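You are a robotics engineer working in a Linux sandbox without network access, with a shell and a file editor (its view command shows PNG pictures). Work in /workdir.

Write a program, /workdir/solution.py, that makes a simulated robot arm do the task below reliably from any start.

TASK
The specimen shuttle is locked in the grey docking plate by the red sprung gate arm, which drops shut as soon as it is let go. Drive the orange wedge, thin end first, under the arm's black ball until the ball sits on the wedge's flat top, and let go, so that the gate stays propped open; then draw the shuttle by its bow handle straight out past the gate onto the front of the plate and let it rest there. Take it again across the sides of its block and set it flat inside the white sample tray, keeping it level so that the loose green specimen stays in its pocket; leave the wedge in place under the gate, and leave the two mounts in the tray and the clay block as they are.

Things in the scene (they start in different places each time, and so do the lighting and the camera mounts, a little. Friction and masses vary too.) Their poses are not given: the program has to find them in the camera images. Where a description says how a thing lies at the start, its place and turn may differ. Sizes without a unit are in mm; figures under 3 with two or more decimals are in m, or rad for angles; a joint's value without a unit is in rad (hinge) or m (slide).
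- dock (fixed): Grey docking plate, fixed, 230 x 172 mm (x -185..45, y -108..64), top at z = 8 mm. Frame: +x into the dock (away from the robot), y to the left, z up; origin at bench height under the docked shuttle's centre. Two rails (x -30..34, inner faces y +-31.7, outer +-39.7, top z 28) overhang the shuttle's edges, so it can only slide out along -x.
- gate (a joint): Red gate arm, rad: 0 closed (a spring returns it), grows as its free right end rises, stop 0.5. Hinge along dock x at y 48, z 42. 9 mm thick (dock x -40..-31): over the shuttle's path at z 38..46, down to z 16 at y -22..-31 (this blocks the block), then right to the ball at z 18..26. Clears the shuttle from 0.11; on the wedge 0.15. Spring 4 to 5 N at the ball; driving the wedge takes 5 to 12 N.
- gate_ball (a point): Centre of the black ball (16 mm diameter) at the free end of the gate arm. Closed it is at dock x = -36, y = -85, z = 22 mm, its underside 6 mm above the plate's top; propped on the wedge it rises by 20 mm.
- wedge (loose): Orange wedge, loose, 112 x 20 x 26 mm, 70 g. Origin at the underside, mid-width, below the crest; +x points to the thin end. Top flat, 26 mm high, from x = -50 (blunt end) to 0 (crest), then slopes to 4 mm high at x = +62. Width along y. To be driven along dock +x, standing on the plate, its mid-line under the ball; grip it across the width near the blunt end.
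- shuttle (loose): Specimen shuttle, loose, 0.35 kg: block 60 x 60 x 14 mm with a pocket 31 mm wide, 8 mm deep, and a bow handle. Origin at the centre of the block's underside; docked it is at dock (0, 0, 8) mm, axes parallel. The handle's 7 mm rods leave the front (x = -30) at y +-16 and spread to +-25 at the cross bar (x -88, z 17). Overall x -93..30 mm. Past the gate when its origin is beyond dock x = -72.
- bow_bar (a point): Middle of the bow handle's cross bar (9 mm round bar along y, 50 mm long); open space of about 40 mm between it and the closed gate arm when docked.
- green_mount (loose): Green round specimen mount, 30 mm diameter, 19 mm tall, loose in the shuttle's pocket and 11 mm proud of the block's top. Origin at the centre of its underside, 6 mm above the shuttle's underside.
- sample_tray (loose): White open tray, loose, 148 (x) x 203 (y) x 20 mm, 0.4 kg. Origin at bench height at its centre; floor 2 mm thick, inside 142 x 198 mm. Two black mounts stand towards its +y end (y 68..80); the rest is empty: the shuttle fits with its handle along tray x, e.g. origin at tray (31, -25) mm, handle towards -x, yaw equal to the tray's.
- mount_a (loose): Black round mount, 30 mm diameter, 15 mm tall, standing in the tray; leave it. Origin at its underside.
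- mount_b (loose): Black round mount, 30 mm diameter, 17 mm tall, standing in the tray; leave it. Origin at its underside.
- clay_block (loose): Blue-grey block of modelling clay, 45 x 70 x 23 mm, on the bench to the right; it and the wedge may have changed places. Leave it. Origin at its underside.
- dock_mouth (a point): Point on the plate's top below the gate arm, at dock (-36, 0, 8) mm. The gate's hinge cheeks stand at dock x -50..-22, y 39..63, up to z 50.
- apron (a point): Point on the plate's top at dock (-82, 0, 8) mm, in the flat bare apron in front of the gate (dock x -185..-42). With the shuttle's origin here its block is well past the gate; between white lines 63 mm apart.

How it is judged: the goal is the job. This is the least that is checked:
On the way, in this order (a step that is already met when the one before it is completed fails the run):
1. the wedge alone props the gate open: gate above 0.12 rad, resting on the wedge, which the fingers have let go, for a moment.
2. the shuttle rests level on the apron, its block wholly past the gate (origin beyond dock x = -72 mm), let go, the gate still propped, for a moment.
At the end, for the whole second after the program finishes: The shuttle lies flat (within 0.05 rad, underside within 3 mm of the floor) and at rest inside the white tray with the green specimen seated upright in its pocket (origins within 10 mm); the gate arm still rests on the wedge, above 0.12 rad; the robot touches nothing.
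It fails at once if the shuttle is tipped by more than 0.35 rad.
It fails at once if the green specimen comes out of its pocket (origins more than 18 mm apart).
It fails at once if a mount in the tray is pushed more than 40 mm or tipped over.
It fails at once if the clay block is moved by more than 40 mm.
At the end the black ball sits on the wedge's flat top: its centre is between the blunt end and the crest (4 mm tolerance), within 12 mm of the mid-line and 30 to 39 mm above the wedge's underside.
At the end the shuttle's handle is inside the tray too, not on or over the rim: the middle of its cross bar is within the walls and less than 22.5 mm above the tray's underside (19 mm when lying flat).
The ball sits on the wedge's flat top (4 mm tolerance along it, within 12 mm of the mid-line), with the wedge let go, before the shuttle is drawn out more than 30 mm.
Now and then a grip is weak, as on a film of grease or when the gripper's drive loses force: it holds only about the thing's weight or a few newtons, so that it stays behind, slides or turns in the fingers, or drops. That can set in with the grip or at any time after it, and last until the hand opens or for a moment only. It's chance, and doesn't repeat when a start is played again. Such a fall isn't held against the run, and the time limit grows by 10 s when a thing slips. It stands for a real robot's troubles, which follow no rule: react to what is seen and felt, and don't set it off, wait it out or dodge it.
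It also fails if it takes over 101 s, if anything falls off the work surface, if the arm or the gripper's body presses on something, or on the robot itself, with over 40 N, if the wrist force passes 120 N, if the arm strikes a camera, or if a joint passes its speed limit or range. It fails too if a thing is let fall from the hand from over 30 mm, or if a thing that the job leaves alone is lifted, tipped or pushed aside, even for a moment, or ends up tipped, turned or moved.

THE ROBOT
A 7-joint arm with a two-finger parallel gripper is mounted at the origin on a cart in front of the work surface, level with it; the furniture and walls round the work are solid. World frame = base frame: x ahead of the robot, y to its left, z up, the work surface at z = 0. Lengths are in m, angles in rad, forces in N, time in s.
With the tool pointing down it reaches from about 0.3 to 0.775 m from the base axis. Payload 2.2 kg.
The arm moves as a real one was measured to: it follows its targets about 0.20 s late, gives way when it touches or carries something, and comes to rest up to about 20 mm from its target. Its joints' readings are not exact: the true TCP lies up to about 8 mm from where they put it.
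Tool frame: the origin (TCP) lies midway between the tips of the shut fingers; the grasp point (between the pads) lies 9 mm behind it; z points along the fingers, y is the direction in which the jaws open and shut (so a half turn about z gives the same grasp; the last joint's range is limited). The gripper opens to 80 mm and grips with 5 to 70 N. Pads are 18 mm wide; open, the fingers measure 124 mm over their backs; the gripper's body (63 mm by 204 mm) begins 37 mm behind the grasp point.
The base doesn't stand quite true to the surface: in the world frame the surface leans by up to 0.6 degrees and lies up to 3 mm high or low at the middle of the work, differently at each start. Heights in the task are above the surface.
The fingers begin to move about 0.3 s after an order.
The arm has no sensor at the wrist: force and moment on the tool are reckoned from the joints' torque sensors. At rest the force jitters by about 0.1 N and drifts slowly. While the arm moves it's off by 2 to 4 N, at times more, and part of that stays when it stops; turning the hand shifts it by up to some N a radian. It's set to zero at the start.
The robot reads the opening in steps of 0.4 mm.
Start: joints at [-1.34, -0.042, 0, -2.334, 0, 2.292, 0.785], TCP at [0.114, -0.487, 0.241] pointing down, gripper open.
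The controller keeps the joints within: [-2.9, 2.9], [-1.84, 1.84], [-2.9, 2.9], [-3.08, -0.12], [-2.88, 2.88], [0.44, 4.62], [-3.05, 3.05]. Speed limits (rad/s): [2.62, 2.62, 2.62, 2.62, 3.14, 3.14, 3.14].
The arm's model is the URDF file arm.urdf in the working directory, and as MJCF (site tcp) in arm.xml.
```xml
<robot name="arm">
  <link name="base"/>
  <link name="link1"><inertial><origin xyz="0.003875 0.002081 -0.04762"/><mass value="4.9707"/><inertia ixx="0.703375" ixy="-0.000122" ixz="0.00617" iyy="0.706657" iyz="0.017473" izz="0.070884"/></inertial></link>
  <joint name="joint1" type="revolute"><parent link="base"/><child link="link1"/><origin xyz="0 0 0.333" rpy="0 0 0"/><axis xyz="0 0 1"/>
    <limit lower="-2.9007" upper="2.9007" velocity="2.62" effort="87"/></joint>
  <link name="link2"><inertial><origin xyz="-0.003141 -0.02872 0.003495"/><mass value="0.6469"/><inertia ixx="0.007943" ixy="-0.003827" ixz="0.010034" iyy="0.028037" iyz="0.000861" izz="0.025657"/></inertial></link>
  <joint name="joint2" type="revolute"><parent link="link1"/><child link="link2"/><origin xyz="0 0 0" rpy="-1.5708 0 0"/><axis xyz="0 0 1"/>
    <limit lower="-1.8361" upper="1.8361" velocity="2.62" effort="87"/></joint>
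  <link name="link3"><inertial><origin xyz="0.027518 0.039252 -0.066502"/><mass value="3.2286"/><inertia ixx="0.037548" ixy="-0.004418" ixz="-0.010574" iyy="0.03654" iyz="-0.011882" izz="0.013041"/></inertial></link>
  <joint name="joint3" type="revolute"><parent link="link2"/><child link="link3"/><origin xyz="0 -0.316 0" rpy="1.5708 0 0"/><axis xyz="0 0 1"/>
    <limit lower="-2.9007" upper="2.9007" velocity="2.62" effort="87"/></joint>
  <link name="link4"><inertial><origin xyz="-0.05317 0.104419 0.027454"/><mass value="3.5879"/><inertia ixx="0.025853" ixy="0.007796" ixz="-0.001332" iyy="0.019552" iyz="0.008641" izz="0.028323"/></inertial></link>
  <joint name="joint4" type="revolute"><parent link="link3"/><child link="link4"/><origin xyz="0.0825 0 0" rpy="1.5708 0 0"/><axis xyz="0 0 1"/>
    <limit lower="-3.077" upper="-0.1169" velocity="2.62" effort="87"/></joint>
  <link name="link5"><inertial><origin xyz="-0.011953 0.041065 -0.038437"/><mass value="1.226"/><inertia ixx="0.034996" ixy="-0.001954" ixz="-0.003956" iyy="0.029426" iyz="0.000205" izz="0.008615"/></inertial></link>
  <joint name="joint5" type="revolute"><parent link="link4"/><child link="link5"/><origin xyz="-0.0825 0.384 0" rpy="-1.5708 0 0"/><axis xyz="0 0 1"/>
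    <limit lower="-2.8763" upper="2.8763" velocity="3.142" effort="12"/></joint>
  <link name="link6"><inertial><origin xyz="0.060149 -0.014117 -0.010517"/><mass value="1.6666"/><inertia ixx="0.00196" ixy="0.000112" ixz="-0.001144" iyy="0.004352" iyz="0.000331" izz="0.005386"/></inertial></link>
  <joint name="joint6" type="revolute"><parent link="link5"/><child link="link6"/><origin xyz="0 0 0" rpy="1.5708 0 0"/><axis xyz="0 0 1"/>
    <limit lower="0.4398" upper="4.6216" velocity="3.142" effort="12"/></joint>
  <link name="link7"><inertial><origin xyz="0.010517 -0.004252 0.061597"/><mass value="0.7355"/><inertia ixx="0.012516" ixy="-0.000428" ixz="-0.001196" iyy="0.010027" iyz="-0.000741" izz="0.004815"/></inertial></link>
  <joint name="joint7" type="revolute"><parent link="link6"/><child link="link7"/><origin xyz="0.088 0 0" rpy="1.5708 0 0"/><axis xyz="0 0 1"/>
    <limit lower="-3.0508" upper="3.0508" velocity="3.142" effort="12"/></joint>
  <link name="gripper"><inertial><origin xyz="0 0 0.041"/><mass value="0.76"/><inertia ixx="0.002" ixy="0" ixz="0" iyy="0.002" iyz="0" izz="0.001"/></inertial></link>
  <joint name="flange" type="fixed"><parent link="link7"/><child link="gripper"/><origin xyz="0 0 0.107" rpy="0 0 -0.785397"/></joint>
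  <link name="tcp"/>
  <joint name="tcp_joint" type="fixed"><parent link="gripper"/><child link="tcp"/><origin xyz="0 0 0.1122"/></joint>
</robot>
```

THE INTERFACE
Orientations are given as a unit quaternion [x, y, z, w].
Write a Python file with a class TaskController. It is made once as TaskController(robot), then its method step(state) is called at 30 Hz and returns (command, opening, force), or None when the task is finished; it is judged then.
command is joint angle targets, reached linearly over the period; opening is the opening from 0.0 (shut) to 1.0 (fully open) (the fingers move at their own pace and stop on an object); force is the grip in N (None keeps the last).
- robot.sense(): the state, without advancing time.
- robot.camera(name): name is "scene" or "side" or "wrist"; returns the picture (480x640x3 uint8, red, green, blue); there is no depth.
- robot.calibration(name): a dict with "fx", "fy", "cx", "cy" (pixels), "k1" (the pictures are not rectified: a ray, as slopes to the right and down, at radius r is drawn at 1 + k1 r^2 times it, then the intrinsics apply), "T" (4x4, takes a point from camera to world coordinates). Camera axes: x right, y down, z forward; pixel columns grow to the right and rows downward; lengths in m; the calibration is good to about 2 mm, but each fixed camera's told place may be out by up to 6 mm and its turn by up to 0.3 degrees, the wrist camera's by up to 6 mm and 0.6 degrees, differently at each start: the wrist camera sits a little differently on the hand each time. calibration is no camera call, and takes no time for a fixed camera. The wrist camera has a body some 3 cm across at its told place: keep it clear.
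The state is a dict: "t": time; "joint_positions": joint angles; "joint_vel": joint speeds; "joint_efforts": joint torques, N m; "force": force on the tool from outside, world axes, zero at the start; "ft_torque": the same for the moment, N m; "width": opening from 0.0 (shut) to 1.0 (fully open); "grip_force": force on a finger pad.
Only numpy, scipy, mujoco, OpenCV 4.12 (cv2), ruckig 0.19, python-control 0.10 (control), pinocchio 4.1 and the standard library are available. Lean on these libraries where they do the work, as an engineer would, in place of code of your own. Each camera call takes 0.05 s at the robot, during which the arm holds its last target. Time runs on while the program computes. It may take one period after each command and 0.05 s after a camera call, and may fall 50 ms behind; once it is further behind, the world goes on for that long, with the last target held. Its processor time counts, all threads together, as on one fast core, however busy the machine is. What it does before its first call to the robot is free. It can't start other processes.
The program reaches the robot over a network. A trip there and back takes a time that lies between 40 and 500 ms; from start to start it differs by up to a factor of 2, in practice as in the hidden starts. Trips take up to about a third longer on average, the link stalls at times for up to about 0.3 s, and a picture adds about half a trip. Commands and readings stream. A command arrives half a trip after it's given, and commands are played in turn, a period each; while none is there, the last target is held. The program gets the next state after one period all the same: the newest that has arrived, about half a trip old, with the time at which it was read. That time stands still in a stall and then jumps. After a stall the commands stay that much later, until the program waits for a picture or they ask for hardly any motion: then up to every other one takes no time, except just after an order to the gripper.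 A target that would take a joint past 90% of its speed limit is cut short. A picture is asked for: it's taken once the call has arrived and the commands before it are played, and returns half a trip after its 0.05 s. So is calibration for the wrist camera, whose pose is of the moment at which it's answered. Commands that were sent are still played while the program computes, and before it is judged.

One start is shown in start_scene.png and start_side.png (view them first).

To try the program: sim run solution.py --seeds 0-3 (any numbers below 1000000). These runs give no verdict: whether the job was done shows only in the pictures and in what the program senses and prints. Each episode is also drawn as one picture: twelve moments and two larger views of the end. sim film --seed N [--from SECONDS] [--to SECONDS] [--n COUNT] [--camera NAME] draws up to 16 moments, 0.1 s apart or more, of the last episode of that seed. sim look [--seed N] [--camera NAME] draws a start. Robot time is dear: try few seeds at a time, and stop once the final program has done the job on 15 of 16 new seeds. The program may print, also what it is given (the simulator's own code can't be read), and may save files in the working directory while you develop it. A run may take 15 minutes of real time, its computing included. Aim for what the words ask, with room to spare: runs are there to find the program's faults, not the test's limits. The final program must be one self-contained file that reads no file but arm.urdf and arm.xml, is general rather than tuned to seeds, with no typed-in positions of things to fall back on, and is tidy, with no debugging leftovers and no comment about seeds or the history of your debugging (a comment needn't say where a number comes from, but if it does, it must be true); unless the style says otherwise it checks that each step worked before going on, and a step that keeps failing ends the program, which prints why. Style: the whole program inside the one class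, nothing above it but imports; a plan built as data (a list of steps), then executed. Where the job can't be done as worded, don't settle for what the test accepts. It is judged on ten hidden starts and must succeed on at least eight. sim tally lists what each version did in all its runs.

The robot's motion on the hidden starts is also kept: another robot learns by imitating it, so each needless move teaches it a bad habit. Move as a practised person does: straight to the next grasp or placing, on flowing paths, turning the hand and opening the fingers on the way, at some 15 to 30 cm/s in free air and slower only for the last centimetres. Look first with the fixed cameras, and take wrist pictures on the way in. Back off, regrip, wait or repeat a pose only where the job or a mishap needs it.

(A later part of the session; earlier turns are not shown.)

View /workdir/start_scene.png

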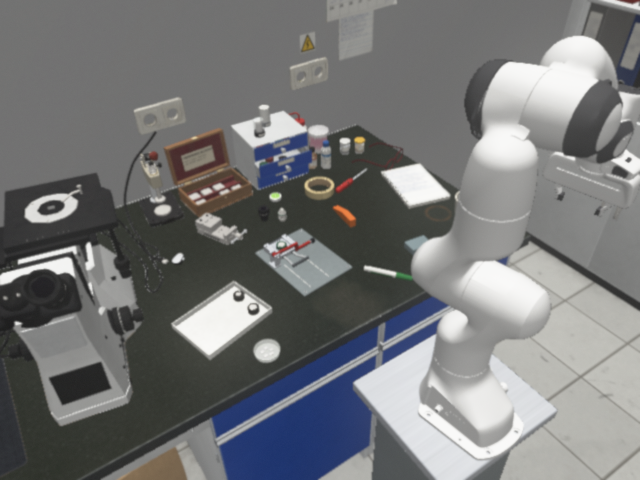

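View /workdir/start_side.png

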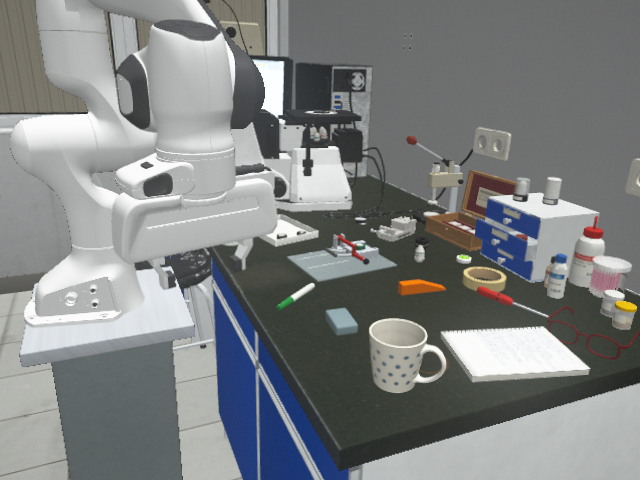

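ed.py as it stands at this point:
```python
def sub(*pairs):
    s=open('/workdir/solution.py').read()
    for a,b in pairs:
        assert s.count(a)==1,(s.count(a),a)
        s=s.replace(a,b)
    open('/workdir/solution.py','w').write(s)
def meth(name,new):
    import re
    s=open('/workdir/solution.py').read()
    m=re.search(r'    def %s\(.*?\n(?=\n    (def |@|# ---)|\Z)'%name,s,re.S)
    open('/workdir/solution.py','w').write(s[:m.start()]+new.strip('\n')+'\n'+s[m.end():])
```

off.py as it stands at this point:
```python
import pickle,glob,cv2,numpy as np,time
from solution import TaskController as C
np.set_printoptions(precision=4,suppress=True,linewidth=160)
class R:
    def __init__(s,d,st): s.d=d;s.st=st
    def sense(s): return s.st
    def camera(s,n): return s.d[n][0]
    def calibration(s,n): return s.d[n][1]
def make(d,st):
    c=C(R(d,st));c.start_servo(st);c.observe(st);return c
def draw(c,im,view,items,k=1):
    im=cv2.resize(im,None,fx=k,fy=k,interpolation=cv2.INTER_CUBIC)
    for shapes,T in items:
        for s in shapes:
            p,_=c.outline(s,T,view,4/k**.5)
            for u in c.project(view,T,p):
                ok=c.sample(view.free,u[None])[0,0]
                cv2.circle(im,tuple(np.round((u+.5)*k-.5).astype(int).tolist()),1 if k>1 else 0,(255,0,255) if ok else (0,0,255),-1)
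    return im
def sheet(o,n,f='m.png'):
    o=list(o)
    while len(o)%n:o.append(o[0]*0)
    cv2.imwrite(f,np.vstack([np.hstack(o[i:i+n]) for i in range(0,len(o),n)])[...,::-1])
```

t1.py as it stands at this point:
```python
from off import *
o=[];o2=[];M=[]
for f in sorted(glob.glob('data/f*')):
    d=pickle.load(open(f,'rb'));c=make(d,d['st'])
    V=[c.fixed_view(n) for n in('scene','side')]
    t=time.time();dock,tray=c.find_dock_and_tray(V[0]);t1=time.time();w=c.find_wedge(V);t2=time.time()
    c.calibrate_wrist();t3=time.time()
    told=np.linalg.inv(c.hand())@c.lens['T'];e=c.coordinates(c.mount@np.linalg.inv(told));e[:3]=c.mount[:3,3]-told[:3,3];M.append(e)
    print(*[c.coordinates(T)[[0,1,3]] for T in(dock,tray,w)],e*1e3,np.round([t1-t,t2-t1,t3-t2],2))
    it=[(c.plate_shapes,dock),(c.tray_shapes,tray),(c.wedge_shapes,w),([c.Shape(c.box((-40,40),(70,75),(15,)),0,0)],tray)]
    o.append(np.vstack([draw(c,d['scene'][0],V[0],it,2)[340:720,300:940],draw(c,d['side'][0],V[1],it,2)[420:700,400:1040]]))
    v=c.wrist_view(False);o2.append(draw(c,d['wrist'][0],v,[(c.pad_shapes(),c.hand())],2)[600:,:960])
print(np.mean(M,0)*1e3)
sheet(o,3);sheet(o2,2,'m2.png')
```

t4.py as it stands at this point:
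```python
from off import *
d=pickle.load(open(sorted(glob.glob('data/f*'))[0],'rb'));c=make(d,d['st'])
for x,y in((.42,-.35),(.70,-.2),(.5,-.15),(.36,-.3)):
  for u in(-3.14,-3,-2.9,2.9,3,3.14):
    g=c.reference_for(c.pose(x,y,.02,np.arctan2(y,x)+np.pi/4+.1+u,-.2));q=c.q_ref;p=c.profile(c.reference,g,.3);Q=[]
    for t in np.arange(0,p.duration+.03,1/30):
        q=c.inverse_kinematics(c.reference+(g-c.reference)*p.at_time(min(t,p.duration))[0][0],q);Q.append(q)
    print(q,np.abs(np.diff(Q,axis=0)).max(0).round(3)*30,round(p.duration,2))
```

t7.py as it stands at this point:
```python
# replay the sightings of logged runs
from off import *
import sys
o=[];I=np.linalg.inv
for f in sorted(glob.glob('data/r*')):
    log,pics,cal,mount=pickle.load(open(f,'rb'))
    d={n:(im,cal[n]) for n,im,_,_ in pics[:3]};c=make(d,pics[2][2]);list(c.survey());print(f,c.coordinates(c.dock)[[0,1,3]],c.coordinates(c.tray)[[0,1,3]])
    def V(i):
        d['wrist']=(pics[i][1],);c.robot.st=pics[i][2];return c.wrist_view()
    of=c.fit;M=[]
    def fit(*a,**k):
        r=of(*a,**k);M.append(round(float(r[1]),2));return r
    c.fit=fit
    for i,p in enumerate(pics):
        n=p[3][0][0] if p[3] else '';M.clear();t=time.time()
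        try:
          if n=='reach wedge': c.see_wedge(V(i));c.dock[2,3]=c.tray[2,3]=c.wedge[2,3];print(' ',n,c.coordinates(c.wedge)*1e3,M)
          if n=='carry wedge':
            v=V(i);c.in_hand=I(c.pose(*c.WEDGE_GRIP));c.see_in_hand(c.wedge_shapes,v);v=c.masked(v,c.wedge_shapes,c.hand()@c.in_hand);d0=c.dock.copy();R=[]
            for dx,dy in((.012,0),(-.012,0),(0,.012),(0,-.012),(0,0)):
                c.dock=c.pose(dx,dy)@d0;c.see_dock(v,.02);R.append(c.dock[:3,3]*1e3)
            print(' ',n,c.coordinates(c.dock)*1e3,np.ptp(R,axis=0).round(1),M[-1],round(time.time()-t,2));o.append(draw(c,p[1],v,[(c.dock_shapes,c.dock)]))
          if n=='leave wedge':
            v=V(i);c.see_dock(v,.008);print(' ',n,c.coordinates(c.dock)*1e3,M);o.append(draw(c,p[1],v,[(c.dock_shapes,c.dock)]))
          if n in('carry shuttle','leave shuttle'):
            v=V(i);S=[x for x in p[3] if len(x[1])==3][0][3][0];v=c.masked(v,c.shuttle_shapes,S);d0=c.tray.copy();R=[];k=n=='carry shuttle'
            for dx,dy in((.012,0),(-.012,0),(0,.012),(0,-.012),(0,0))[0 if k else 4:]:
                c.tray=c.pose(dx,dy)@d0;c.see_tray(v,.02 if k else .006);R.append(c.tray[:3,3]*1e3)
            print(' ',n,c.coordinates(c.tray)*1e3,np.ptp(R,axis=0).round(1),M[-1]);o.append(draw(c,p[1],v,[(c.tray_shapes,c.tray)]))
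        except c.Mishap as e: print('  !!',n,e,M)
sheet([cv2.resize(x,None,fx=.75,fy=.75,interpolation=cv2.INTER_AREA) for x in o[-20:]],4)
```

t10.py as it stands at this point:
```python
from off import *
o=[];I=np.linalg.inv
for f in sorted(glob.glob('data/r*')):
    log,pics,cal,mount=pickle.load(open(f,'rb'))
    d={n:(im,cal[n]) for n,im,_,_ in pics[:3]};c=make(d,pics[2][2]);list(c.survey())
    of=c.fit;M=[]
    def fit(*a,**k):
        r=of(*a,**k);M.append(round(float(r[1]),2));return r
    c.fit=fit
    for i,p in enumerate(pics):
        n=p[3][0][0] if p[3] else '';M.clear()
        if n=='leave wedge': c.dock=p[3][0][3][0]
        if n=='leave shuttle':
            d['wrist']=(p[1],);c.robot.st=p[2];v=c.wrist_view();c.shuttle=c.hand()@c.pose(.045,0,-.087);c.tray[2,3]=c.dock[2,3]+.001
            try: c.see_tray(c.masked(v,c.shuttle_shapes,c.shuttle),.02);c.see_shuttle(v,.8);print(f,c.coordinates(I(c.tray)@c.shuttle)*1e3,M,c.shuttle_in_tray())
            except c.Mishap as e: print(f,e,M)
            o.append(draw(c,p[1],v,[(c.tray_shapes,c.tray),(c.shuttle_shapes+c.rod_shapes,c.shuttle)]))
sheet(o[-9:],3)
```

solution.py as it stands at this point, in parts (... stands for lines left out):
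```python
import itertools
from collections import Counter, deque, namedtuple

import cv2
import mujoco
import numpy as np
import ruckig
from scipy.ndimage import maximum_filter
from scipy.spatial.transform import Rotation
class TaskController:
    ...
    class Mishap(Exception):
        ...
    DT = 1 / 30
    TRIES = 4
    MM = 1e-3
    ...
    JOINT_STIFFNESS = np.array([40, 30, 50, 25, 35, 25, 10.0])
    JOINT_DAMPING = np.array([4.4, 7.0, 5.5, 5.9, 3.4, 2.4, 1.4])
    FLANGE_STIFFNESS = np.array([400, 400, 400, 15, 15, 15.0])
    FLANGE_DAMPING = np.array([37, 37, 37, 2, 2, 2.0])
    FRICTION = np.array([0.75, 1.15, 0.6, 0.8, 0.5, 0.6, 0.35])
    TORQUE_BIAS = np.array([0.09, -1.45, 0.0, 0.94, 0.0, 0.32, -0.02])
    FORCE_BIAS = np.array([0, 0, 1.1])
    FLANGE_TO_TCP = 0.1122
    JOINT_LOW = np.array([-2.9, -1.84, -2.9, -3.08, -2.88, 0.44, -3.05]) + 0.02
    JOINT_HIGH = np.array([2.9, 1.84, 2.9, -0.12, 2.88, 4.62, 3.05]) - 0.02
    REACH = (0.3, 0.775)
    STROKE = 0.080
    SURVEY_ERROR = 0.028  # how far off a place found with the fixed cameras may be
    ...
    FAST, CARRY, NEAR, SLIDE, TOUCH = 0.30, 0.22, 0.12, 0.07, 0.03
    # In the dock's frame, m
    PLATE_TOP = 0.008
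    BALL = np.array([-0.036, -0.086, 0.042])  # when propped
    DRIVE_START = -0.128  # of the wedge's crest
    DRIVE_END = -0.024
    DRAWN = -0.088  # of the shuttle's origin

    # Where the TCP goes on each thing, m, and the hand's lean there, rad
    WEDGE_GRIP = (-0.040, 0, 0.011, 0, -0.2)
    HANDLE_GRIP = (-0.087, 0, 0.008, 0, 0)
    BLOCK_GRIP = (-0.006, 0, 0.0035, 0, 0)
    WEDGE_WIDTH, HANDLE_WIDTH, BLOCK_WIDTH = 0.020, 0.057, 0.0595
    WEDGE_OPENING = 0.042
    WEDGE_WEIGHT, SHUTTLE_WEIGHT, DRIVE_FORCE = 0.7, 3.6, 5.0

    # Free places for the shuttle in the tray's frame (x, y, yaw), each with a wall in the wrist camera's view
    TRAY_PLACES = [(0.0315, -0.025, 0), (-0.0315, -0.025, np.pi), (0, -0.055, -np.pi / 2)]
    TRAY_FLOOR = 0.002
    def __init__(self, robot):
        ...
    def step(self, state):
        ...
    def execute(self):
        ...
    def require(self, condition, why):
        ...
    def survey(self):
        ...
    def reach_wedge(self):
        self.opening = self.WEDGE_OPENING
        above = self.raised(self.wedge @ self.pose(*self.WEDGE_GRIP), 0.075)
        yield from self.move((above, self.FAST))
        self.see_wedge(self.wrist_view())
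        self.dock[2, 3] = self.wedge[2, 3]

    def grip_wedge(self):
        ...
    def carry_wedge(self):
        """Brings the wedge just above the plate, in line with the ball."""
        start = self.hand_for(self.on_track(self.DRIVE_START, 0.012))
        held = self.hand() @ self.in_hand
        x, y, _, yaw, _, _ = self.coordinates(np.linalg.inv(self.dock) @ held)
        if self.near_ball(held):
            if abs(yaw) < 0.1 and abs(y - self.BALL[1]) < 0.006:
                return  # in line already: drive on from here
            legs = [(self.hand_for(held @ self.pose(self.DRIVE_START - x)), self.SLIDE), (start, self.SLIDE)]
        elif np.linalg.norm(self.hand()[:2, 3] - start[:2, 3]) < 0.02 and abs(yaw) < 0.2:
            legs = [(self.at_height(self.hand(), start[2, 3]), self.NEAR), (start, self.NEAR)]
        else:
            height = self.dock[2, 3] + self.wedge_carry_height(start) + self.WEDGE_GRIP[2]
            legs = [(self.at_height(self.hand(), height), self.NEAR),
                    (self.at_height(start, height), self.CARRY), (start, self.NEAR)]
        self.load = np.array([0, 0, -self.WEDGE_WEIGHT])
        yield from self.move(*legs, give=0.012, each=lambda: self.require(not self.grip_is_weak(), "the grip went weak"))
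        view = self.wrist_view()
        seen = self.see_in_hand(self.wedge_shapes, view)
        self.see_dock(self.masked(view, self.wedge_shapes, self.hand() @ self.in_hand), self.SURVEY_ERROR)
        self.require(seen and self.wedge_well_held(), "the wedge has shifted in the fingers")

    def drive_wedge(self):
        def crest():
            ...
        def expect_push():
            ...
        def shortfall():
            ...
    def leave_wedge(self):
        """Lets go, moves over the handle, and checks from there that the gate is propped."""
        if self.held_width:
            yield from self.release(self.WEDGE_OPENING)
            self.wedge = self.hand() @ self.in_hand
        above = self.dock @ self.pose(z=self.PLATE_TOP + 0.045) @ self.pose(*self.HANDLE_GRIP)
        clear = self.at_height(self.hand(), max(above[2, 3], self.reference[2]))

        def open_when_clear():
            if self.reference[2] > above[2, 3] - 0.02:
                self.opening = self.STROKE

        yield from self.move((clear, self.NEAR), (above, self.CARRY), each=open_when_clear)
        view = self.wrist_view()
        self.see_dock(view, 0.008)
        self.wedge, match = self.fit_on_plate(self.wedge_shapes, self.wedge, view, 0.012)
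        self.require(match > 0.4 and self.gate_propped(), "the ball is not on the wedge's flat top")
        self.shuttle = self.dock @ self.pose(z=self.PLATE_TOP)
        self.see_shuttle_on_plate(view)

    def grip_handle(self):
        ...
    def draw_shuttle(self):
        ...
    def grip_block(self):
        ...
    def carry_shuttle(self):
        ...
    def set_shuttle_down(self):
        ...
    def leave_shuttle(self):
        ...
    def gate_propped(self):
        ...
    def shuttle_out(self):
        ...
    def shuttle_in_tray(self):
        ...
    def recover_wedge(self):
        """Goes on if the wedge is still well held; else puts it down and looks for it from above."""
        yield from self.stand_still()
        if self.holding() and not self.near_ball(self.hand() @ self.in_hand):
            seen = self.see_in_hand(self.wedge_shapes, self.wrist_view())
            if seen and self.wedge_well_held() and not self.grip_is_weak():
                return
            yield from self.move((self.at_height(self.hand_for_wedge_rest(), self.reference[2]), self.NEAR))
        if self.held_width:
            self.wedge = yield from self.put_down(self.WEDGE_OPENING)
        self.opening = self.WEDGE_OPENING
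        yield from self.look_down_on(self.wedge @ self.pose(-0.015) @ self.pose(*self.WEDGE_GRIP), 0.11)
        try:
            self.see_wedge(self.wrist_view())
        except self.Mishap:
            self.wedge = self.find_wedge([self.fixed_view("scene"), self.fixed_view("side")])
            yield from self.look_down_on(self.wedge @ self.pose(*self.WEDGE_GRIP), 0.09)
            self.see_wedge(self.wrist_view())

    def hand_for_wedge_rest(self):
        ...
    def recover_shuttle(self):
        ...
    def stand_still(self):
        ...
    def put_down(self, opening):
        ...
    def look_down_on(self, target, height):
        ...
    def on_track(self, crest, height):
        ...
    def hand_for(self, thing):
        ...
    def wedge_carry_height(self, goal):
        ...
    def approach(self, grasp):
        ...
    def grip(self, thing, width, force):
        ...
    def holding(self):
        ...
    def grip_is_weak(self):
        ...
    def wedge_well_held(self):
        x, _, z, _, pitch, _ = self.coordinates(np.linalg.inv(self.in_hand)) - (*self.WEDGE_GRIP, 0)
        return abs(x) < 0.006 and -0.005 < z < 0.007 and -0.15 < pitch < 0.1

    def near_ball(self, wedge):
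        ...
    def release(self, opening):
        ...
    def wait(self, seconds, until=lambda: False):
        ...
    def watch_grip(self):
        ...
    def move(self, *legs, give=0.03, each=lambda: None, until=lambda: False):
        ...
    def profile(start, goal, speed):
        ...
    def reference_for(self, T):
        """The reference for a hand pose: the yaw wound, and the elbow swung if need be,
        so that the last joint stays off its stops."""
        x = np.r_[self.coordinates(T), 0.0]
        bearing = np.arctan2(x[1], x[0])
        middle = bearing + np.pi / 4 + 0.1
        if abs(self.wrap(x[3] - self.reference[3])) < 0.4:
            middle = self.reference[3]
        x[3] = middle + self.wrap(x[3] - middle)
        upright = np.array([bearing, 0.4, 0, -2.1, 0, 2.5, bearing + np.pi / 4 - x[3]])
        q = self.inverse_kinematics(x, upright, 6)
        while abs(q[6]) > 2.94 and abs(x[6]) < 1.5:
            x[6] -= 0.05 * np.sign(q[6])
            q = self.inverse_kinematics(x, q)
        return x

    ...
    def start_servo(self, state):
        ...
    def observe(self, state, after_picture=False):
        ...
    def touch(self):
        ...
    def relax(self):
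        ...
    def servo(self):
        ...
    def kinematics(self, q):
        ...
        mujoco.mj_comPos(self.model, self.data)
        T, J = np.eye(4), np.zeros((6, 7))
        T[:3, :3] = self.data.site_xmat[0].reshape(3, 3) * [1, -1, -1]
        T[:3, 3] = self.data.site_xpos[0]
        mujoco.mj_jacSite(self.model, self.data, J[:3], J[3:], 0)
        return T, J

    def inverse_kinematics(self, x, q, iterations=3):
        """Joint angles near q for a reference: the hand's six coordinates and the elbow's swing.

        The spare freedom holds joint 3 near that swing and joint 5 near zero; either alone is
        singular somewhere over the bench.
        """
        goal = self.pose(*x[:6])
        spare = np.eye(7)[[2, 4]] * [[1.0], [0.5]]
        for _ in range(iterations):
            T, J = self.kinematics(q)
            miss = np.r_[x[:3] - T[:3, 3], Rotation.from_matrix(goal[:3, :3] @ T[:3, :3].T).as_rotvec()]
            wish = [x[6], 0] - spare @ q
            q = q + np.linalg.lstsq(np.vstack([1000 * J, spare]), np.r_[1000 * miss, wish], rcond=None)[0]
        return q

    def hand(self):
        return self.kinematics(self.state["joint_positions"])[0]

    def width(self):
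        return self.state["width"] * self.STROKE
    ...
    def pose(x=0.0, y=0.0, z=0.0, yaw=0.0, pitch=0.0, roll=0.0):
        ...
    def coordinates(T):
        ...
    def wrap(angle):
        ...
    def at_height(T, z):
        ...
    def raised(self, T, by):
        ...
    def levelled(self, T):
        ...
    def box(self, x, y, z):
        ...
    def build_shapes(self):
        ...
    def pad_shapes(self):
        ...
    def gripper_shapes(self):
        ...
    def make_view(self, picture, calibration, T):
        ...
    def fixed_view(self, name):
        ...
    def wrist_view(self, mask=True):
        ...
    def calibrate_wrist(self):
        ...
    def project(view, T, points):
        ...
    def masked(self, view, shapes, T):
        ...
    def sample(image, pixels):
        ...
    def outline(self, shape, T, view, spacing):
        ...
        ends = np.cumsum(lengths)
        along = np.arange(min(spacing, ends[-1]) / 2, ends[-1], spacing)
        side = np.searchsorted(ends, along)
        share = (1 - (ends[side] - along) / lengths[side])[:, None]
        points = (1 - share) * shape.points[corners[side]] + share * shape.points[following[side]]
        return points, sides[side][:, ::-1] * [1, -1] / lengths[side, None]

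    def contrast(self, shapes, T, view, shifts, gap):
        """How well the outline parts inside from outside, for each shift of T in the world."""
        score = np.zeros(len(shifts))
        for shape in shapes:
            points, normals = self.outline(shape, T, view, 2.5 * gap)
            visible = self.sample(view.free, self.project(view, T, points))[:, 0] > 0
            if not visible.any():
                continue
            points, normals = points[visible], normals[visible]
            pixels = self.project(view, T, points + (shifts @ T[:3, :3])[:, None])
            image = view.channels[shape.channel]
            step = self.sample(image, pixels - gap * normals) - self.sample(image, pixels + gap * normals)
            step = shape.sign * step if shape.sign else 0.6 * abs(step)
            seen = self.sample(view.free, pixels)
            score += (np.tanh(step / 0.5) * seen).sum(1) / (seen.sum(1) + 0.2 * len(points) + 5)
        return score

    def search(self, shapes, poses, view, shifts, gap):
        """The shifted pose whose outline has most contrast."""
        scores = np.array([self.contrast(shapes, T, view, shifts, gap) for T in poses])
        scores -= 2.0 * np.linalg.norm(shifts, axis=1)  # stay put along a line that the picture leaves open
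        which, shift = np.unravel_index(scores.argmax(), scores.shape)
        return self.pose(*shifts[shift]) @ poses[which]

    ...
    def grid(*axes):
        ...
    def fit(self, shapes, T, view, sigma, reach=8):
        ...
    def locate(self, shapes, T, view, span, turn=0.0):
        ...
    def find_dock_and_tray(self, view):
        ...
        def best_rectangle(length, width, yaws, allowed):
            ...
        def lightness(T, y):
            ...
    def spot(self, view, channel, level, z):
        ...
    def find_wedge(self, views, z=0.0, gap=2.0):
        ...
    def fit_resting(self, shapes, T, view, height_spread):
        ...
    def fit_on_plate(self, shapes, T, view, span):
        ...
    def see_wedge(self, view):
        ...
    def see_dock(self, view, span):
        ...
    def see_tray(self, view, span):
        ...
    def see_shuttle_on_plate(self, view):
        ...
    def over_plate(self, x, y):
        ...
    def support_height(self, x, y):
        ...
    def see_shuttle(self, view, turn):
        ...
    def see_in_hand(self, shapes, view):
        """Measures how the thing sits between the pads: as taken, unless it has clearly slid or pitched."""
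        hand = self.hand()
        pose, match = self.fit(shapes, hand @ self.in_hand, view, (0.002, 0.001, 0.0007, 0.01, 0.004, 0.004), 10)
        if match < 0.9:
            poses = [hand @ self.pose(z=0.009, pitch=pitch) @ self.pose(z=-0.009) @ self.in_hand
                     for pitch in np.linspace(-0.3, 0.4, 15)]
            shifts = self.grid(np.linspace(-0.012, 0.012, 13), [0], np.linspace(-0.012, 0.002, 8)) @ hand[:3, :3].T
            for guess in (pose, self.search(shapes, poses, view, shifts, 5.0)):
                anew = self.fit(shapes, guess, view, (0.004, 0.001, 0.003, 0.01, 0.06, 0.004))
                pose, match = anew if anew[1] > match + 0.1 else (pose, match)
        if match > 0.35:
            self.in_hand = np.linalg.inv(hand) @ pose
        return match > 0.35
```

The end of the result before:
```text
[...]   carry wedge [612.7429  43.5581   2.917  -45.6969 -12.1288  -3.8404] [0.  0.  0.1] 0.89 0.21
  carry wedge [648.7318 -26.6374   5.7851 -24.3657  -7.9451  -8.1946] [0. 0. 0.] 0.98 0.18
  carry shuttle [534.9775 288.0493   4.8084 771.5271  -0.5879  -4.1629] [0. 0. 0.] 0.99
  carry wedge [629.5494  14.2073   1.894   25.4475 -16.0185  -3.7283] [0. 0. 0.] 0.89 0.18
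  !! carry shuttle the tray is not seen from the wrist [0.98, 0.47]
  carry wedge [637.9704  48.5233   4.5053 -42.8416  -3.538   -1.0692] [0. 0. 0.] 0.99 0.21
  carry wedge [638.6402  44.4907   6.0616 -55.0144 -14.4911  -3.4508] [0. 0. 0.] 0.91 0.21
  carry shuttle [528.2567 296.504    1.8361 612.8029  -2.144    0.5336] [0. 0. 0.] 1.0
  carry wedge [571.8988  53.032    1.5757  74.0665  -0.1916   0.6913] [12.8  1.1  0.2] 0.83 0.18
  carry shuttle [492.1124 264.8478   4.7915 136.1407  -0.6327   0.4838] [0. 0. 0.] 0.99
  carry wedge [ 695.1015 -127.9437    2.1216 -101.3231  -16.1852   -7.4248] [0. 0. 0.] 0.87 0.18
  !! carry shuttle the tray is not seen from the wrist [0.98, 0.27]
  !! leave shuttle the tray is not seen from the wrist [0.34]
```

```bash
cd /workdir; python - <<'E'
from ed import *
meth('contrast','''
    def contrast(self, shapes, T, view, shifts, gap):
        """How well the outline parts inside from outside, for each shift of T in the world.

        Each of a shape's four sides counts alike, however much of it is in view.
        """
        score = np.zeros(len(shifts))
        for shape in shapes:
            points, normals = self.outline(shape, T, view, 2.5 * gap)
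            pixels = self.project(view, T, points + (shifts @ T[:3, :3])[:, None])
            image = view.channels[shape.channel]
            step = self.sample(image, pixels - gap * normals) - self.sample(image, pixels + gap * normals)
            step = shape.sign * step if shape.sign else 0.6 * abs(step)
            seen = self.sample(view.free, pixels).astype(float)
            sides = np.eye(4)[np.round(np.arctan2(*normals.T) / (np.pi / 2)).astype(int) % 4]
            score += ((np.tanh(step / 0.5) * seen) @ sides / (seen @ sides + 4)).mean(1)
        return score
''')
meth('inverse_kinematics','''
    def inverse_kinematics(self, x, q, iterations=3):
        """Joint angles near q for a reference: the hand's six coordinates and the elbow's swing.

        Damped, because the wrist is close to straight over the near end of the plate.
        """
        goal, elbow = self.pose(*x[:6]), np.eye(7)[2]
        weights = np.array([300, 300, 300, 40, 40, 40])
        for _ in range(iterations):
            T, J = self.kinematics(q)
            miss = np.r_[x[:3] - T[:3, 3], Rotation.from_matrix(goal[:3, :3] @ T[:3, :3].T).as_rotvec()]
            rows = np.vstack([weights[:, None] * J, 4 * elbow, np.eye(7), np.eye(7)[4]])
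            q = q + np.linalg.lstsq(rows, np.r_[weights * miss, 4 * (x[6] - q[2]), np.zeros(7), -q[4]], rcond=None)[0]
        return q
''')
sub(("WEDGE_GRIP = (-0.040, 0, 0.011, 0, -0.2)","WEDGE_GRIP = (-0.040, 0, 0.013)"),
("(-0.087, 0, 0.008, 0, 0)","(-0.087, 0, 0.008)"),("(-0.006, 0, 0.0035, 0, 0)","(-0.006, 0, 0.0035)"),
("each thing, m, and the hand's lean there, rad","each thing, in its own frame, m"),
("(*self.WEDGE_GRIP, 0)","(*self.WEDGE_GRIP, 0, 0, 0)"),
("-0.005 < z < 0.007 and -0.15 < pitch < 0.1","-0.005 < z < 0.006 and abs(pitch) < 0.1"),
("above = self.raised(self.wedge @ self.pose(*self.WEDGE_GRIP), 0.075)","above = self.wedge @ self.pose(*self.WEDGE_VIEW)"),
("    HANDLE_GRIP =","    WEDGE_VIEW = (-0.022, 0, 0.09)\n    HANDLE_GRIP ="),
("self.look_down_on(self.wedge @ self.pose(-0.015) @ self.pose(*self.WEDGE_GRIP), 0.11)","self.look_down_on(self.wedge @ self.pose(*self.WEDGE_GRIP), 0.12)"),
("self.look_down_on(self.wedge @ self.pose(*self.WEDGE_GRIP), 0.09)","self.look_down_on(self.wedge @ self.pose(*self.WEDGE_VIEW), self.WEDGE_VIEW[2])"),
("(0.002, 0.001, 0.0007, 0.01, 0.004, 0.004), 10)","(0.002, 0.001, 0.002, 0.01, 0.004, 0.004), 10)"),
("scores -= 2.0 *","scores -= 1.0 *"),
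("self.on_track(self.DRIVE_START, 0.012)","self.on_track(self.DRIVE_START, 0.016)"),
("np.pi / 4 + 0.1","np.pi / 4"),
("upright, 6)","upright, 10)"),
)
s=open('t7.py').read().replace("c.in_hand=I(c.pose(*c.WEDGE_GRIP))","c.in_hand=I(c.hand())@p[3][0][2]").replace("if n=='leave wedge':\n            v=V(i);c.see_dock(v,.008);","if n=='leave wedge':\n            v=V(i);c.see_dock(v,.008);c.tray[2,3]=c.dock[2,3]+.001;").replace("c.see_dock(v,.02)","c.see_dock(v,.028)").replace(".02 if k else .006",".028 if k else .02")
open('t7.py','w').write(s)
E
cat > t4.py <<'E'
from off import *
d=pickle.load(open(sorted(glob.glob('data/f*'))[0],'rb'));c=make(d,d['st'])
rng=np.random.default_rng(0);W=np.zeros(7);E=np.zeros(2);n=0
for k in range(200):
    A=c.pose(rng.uniform(.37,.7),rng.uniform(-.37,-.15),.05,rng.uniform(-3.14,3.14));B=c.pose(rng.uniform(.37,.53),rng.uniform(-.22,-.02),.03,rng.uniform(-.15,.15),rng.uniform(-.12,.1),rng.uniform(-.02,.02))
    if np.hypot(*A[:2,3])>.74: continue
    c.start_servo(d['st']);q=c.q_ref
    for T,s in((A,.3),(c.levelled(B),.22),(B,.1),(B@c.pose(.1),.1)):
        g=c.reference_for(T);p=c.profile(c.reference,g,s);Q=[q]
        for t in np.arange(0,p.duration+.03,1/30):
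            q=c.inverse_kinematics(c.reference+(g-c.reference)*p.at_time(min(t,p.duration))[0][0],q);Q.append(q)
        c.reference=g;Q=np.array(Q);v=np.abs(np.diff(Q,axis=0)).max(0)*30;W=np.maximum(W,v);e=np.abs(c.coordinates(np.linalg.inv(T)@c.kinematics(q)[0]));E=np.maximum(E,[e[:3].max(),e[3:].max()])
        if v[:6].max()>1.5 or v[6]>2.05 or (Q>c.JOINT_HIGH-.04).any() or (Q<c.JOINT_LOW+.04).any() or g[6]!=0 and n<6: n+=1;print(g,q,v) if n<15 else 0
print(n,W,E)
E
python t4.py; python t1.py | cut -c1-140; python t7.py | grep -E "carry|!!"; python t10.py
```

```text
[ 0.5802 -0.3106  0.05    3.4005  0.      0.      0.3   ] [-0.7516  0.7319  0.2806 -1.761  -0.2945  2.4515 -2.9257] [0.2917 0.4567 0.1232 0.5315 0.2181 0.2087 1.5514]
[ 0.5041 -0.1698  0.05    3.4136  0.      0.      0.05  ] [-0.377   0.4397  0.047  -2.2726 -0.0478  2.7115 -2.9193] [0.455  0.3901 0.0214 0.3438 0.0489 0.2643 1.6047]
[ 0.5375 -0.1963  0.05   -2.5576  0.      0.     -0.1   ] [-0.2504  0.5197 -0.0938 -2.1244  0.0966  2.6403  2.9263] [0.6621 0.5227 0.055  0.5124 0.1109 0.3199 1.263 ]
[ 0.4367 -0.1637  0.05   -2.5448  0.      0.     -0.05  ] [-0.3035  0.321  -0.0471 -2.4967  0.0463  2.817   2.9381] [0.6891 0.4818 0.0306 0.452  0.0694 0.383  1.3772]
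[ 0.5518 -0.3278  0.05   -2.7166  0.      0.     -0.05  ] [-0.4909  0.6679 -0.0468 -1.8418  0.0489  2.5086  2.9348] [0.5875 0.5719 0.0298 0.6321 0.0456 0.2894 1.3696]
[ 0.6343 -0.3163  0.05   -2.7553  0.      0.     -0.3   ] [-0.2335  0.868  -0.2805 -1.5054  0.2955  2.3315  2.9163] [0.7195 0.6705 0.1554 0.8767 0.2553 0.2713 1.2746]
6 [0.7195 0.6937 0.3831 1.0955 0.9436 0.5435 1.717 ] [0.     0.0041]
[ 0.6595 -0.0254  0.1043] [0.5934 0.2737 0.2893] [ 0.5231 -0.2362 -1.4162] [ 2.2603 -2.7792 -2.2321 -2.1677 -0.3231 -3.365 ] [0.15 0.11 0.04
[0.6328 0.0149 0.013 ] [ 0.5135  0.3475 -1.0147] [ 0.4893 -0.238   2.5902] [-0.6329  1.4847 -3.6906 -1.9535 -0.4668 -3.1943] [0.15 0.13 0.03
[ 0.6698  0.0334 -0.1045] [ 0.5696  0.2631 -0.0566] [ 0.6584 -0.1904  0.3023] [ 4.5423  1.7455 -0.5815  3.8236 -0.1454  2.2095] [0.15 0.12 0
[ 0.6604 -0.0648 -0.125 ] [0.6129 0.2008 2.7769] [ 0.5499 -0.214  -0.3514] [ 3.01    3.3129 -3.2359 -4.2312 -0.1748 -5.4928] [0.15 0.12 0.04
[ 0.6602 -0.0228 -0.0245] [0.5457 0.2926 0.769 ] [ 0.5211 -0.2134  2.4338] [-0.1793  3.049  -5.4186 -2.5714 -0.819  -3.8234] [0.15 0.13 0.04
[ 0.6149  0.0448 -0.051 ] [0.5277 0.2299 1.5201] [ 0.5209 -0.2036 -0.4033] [-3.9244  2.5228  1.5926  2.6915 -0.3596  1.0078] [0.15 0.12 0.04
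[ 0.668  -0.0213 -0.0976] [0.5267 0.2427 2.9398] [ 0.4143 -0.3436 -2.0444] [-0.8665  1.1693  3.5578 -3.5597 -0.8165 -3.4646] [0.15 0.13 0.03
[ 0.6324  0.0415 -0.0739] [0.524  0.3004 0.6032] [ 0.5232 -0.2866  2.2923] [-0.0584 -0.6622 -2.3225 -2.7332 -1.216  -3.1104] [0.16 0.12 0.04
[0.5662 0.0455 0.0646] [0.497  0.2563 0.1309] [ 0.4983 -0.1891 -2.2309] [ 1.3871 -1.1336 -2.4407  4.4849 -0.2971  2.7581] [0.16 0.13 0.04]
[0.5995 0.0279 0.0703] [0.6145 0.2369 1.4921] [ 0.6305 -0.2533 -1.0942] [ 0.3567  3.4407 -2.8235  0.8567  0.545  -0.5899] [0.15 0.12 0.04]
[ 0.6585 -0.0182 -0.0887] [0.5468 0.2436 0.4579] [ 0.5168 -0.3021 -1.7536] [ 3.7014 -2.4154  1.3996 -3.037   0.09   -4.1048] [0.15 0.13 0.04
[ 0.6866 -0.1253 -0.1141] [0.5429 0.2363 3.0743] [ 0.4224 -0.2977  2.7961] [ 4.953   2.4454  0.8044  3.7985 -0.4753  1.9887] [0.15 0.13 0.04
[ 1.2124  1.015  -1.2826 -0.3832 -0.3715 -1.5984]
  carry wedge [ 669.6946  -62.4105    6.743  -109.9697  -13.3709   -3.9541] [0. 0. 0.] 0.95 0.28
  carry shuttle [ 620.6336  203.0224    6.2492 2788.2519    3.9201    0.1798] [0. 0. 0.] 1.0
  carry wedge [677.9587  25.7115   4.1986 -89.4496 -17.2311  -5.8233] [0. 0. 0.] 0.98 0.29
  carry shuttle [576.2125 252.7559   3.6674 -52.2955  -4.2136   0.88  ] [0. 0. 0.] 1.0
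  carry wedge [658.4307 -30.4875   2.0875 118.9786  -7.4679  -6.5913] [0. 0. 0.] 0.86 0.32
  carry shuttle [595.8099 268.3158   1.7045 291.9708  -0.9128   0.3818] [0. 0. 0.] 0.99
  carry wedge [668.8513 -18.3888   7.2827 -92.2295 -13.0167  -4.8647] [0. 0. 0.] 0.97 0.3
  carry shuttle [ 530.8899  242.2707    5.0626 2940.2772    4.0008   -0.0848] [0. 0. 0.] 1.0
  carry wedge [629.5038  14.4554   1.7652  26.6944 -14.3217  -3.5813] [0. 0. 0.] 0.9 0.35
  carry wedge [612.7424  43.5575   2.9144 -45.7029 -12.1066  -3.8113] [0. 0. 0.] 0.89 0.28
  carry wedge [648.7313 -26.6379   5.7863 -24.3694  -7.9525  -8.1918] [0. 0. 0.] 0.98 0.31
  carry shuttle [534.9698 288.0481   4.8388 771.5664  -0.6145  -3.7049] [0. 0. 0.] 0.99
  carry wedge [629.5493  14.2069   1.8944  25.4441 -16.0235  -3.7335] [0. 0. 0.] 0.89 0.32
  !! carry shuttle the tray is not seen from the wrist [0.99, 0.48]
  carry wedge [638.0065  48.4851   4.5607 -42.5778  -3.2416  -1.1049] [0. 0. 0.] 1.0 0.29
  carry wedge [638.6229  44.4874   6.0699 -55.0529 -14.6424  -3.6089] [0.1 0.  0.1] 0.91 0.31
  carry shuttle [527.556  298.4222   5.2935 612.9065  -2.1257   0.6111] [0. 0. 0.] 1.0
  carry wedge [559.1552  51.8979   1.816   72.1644  -4.6738  -3.5816] [0. 0. 0.] 0.98 0.32
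  carry shuttle [491.7467 263.7223   2.4391 136.151   -0.6714   0.4943] [0. 0. 0.] 0.99
  carry wedge [ 695.1037 -127.945     2.1253 -101.332   -16.2004   -7.3931] [0. 0. 0.] 0.87 0.31
  carry shuttle [ 556.5705  232.5405    0.2343 3071.7039    4.0485   -0.8295] [0.1 2.3 2.9] 0.97
data/r1799221346.648.pkl [ 32.2887 -24.7476   2.7211  -3.2549   4.9587   0.037 ] [1.0, 0.93, 0.92, 0.93] True
data/r1799221347.563.pkl [ 30.7748 -24.3261   2.4015  -2.8513   2.2726   6.8588] [1.0, 0.88, 0.87, 0.87] True
data/r1799221349.899.pkl [  -31.2531   -25.0968     2.1216 -3135.3427     5.3703     3.572 ] [0.99, 0.79, 0.8, 0.8] True
data/r1799221490.425.pkl [    1.2378   -54.8012     1.8742 -1574.2382     5.3033     2.0722] [0.99, 0.94, 0.93, 0.93] True
data/r1799221496.798.pkl [   1.3809  -16.2159    3.8282 1558.7064   17.3459    3.1245] [0.99, 0.45, 0.49, 0.49] False
data/r1799221502.147.pkl [ 31.1584 -29.2679   2.9024  -9.9077  -0.9261   8.0842] [1.0, 0.93, 0.93, 0.93] True
data/r1799221505.402.pkl [ 29.4798 -24.1237   1.9578  -5.0186   4.6615   6.0519] [1.0, 0.62, 0.62, 0.62] True
data/r1799221514.795.pkl [ -32.3413  -24.3564    1.31   3140.4208   11.4128    6.6628] [0.99, 0.92, 0.92, 0.92] True
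```

```bash
cd /workdir; python - <<'E'
from ed import *
sub(("""        view = self.wrist_view()
        self.see_shuttle(view, 0.8)
""","""        view = self.wrist_view()
        if np.linalg.norm(self.shuttle[:2, 3] - self.tray[:2, 3]) < 0.12:
            with contextlib.suppress(self.Mishap):
                self.see_tray(view, self.SURVEY_ERROR)
        self.see_shuttle(view, 0.8)
"""),("import itertools","import contextlib\nimport itertools"))
E
mkdir -p old; mv data/r* old/; python mkdev.py; sim run dev.py --seeds 3,5,8,9,10,12 | grep -v drawn
```

```text
seed 3: ran (29.69 s, 0.44 s of it while the program computed)
  peaks (forces smoothed over 0.04 s; joint_speed as a share of its limit): {'wrist_N': 7.69, 'joint_speed': 0.52}
  printed:
    Done at 28.2 s.
    data/r1799221858.496.pkl survey@0.0 reach wedge@1.4 grip wedge@4.4 carry wedge@6.4 drive wedge@9.9 leave wedge@12.3 grip handle@14.6 draw shuttle@16.3 grip block@18.8 carry shuttle@21.6 set shuttle down@24.6 leave shuttle@25.9
    ball in wedge [-21.7  -0.9  34.1] shuttle vs place [ 0.2  1.4 -0.6  6.2  1.3 -1.1]
    max err dict_values([0.0, 3.0, 1.5, 2.9, 3.5, 4.1, 1.5, 2.8, 2.8, 2.6, 1.2, 3.4])
seed 5: ran (25.72 s, 0.47 s of it while the program computed)
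  peaks (forces smoothed over 0.04 s; joint_speed as a share of its limit): {'wrist_N': 5.69, 'joint_speed': 0.25}
  printed:
    Done at 24.3 s.
    data/r1799221853.693.pkl survey@0.0 reach wedge@1.1 grip wedge@3.7 carry wedge@5.7 drive wedge@7.8 leave wedge@10.2 grip handle@12.3 draw shuttle@14.0 grip block@16.5 carry shuttle@18.3 set shuttle down@20.5 leave shuttle@22.0
    ball in wedge [-16.9   0.6  34.3] shuttle vs place [-1.4  0.5 -0.1  1.4  2.9  0.7]
    max err dict_values([0.0, 3.4, 2.0, 4.0, 5.0, 5.6, 2.0, 3.6, 2.4, 3.4, 1.5, 2.6])
seed 8: ran (39.43 s, 0.55 s of it while the program computed)
  peaks (forces smoothed over 0.04 s; joint_speed as a share of its limit): {'wrist_N': 19.24, 'joint_speed': 0.56}
  printed:
    7.2 s, carry wedge: the grip went weak
    10.9 s, carry wedge: the wedge has shifted in the fingers
    Done at 37.9 s.
    data/r1799221869.212.pkl survey@0.0 reach wedge@1.5 grip wedge@4.5 carry wedge@6.5 recover@7.2 carry wedge@8.1 recover@10.9 grip wedge@17.0 carry wedge@19.2 drive wedge@20.4 leave wedge@22.8 grip handle@25.2 draw shuttle@27.1 grip block@30.0 carry shuttle@31.8 set shuttle down@34.2 leave shuttle@35.6
    ball in wedge [-17.2  -0.6  34.3] shuttle vs place [-0.9  0.   0.1 -3.8  4.8  5.7]
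    weak (6.9, 'carry wedge', 18.9) (7.1, 'carry wedge', 5.9)
    max err dict_values([0.0, 5.8, 2.4, 2.7, 21.3, 3.0, 4.0, 3.7, 3.9, 3.0, 3.2, 1.7, 2.8])
seed 9: ran (32.87 s, 0.57 s of it while the program computed)
  peaks (forces smoothed over 0.04 s; joint_speed as a share of its limit): {'wrist_N': 9.53, 'joint_speed': 0.38}
  printed:
    27.6 s, leave shuttle: the specimen is not seen from the wrist
    29.1 s, leave shuttle: the specimen is not seen from the wrist
    30.3 s, leave shuttle: the specimen is not seen from the wrist
    31.4 s, leave shuttle: the specimen is not seen from the wrist
    Giving up: 'leave shuttle' failed 4 times.
    data/r1799221860.964.pkl survey@0.0 reach wedge@1.6 grip wedge@4.6 carry wedge@6.6 drive wedge@9.2 leave wedge@11.7 grip handle@14.1 draw shuttle@15.9 grip block@18.4 carry shuttle@21.0 set shuttle down@23.7 leave shuttle@25.1 recover@27.6 recover@29.1 recover@30.3
    ball in wedge [-14.6  -0.4  34.2] shuttle vs place [-2.2  0.8  0.2 -2.2  8.7  5.4]
    max err dict_values([0.0, 2.3, 1.5, 3.5, 5.2, 3.1, 1.9, 2.8, 2.8, 3.6, 2.4, 2.7, 1.4])
seed 10: ran (26.71 s, 0.62 s of it while the program computed)
  peaks (forces smoothed over 0.04 s; joint_speed as a share of its limit): {'wrist_N': 6.59, 'joint_speed': 0.52}
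  printed:
    Done at 25.2 s.
    data/r1799221878.977.pkl survey@0.0 reach wedge@1.5 grip wedge@4.0 carry wedge@6.0 drive wedge@8.5 leave wedge@10.9 grip handle@13.2 draw shuttle@15.0 grip block@17.4 carry shuttle@19.2 set shuttle down@21.6 leave shuttle@22.9
    ball in wedge [-17.5  -1.2  34.2] shuttle vs place [-0.3 -2.5  0.4 -6.5  2.9  3.6]
    max err dict_values([0.0, 2.5, 1.5, 3.3, 2.1, 2.2, 1.3, 2.4, 1.9, 3.3, 3.0, 1.8])
seed 12: ran (27.82 s, 0.62 s of it while the program computed)
  peaks (forces smoothed over 0.04 s; joint_speed as a share of its limit): {'wrist_N': 6.23, 'joint_speed': 0.53}
  printed:
    Done at 26.4 s.
    data/r1799221887.617.pkl survey@0.0 reach wedge@1.3 grip wedge@4.2 carry wedge@6.2 drive wedge@9.7 leave wedge@12.1 grip handle@14.3 draw shuttle@16.1 grip block@18.5 carry shuttle@20.3 set shuttle down@22.8 leave shuttle@24.1
    ball in wedge [-22.    0.5  34.2] shuttle vs place [ 0.7  0.3 -0.5  0.2  4.3 -3.3]
    max err dict_values([0.0, 3.1, 1.6, 2.8, 4.1, 5.0, 1.4, 2.1, 2.4, 3.0, 1.9, 3.5])
6 run
```

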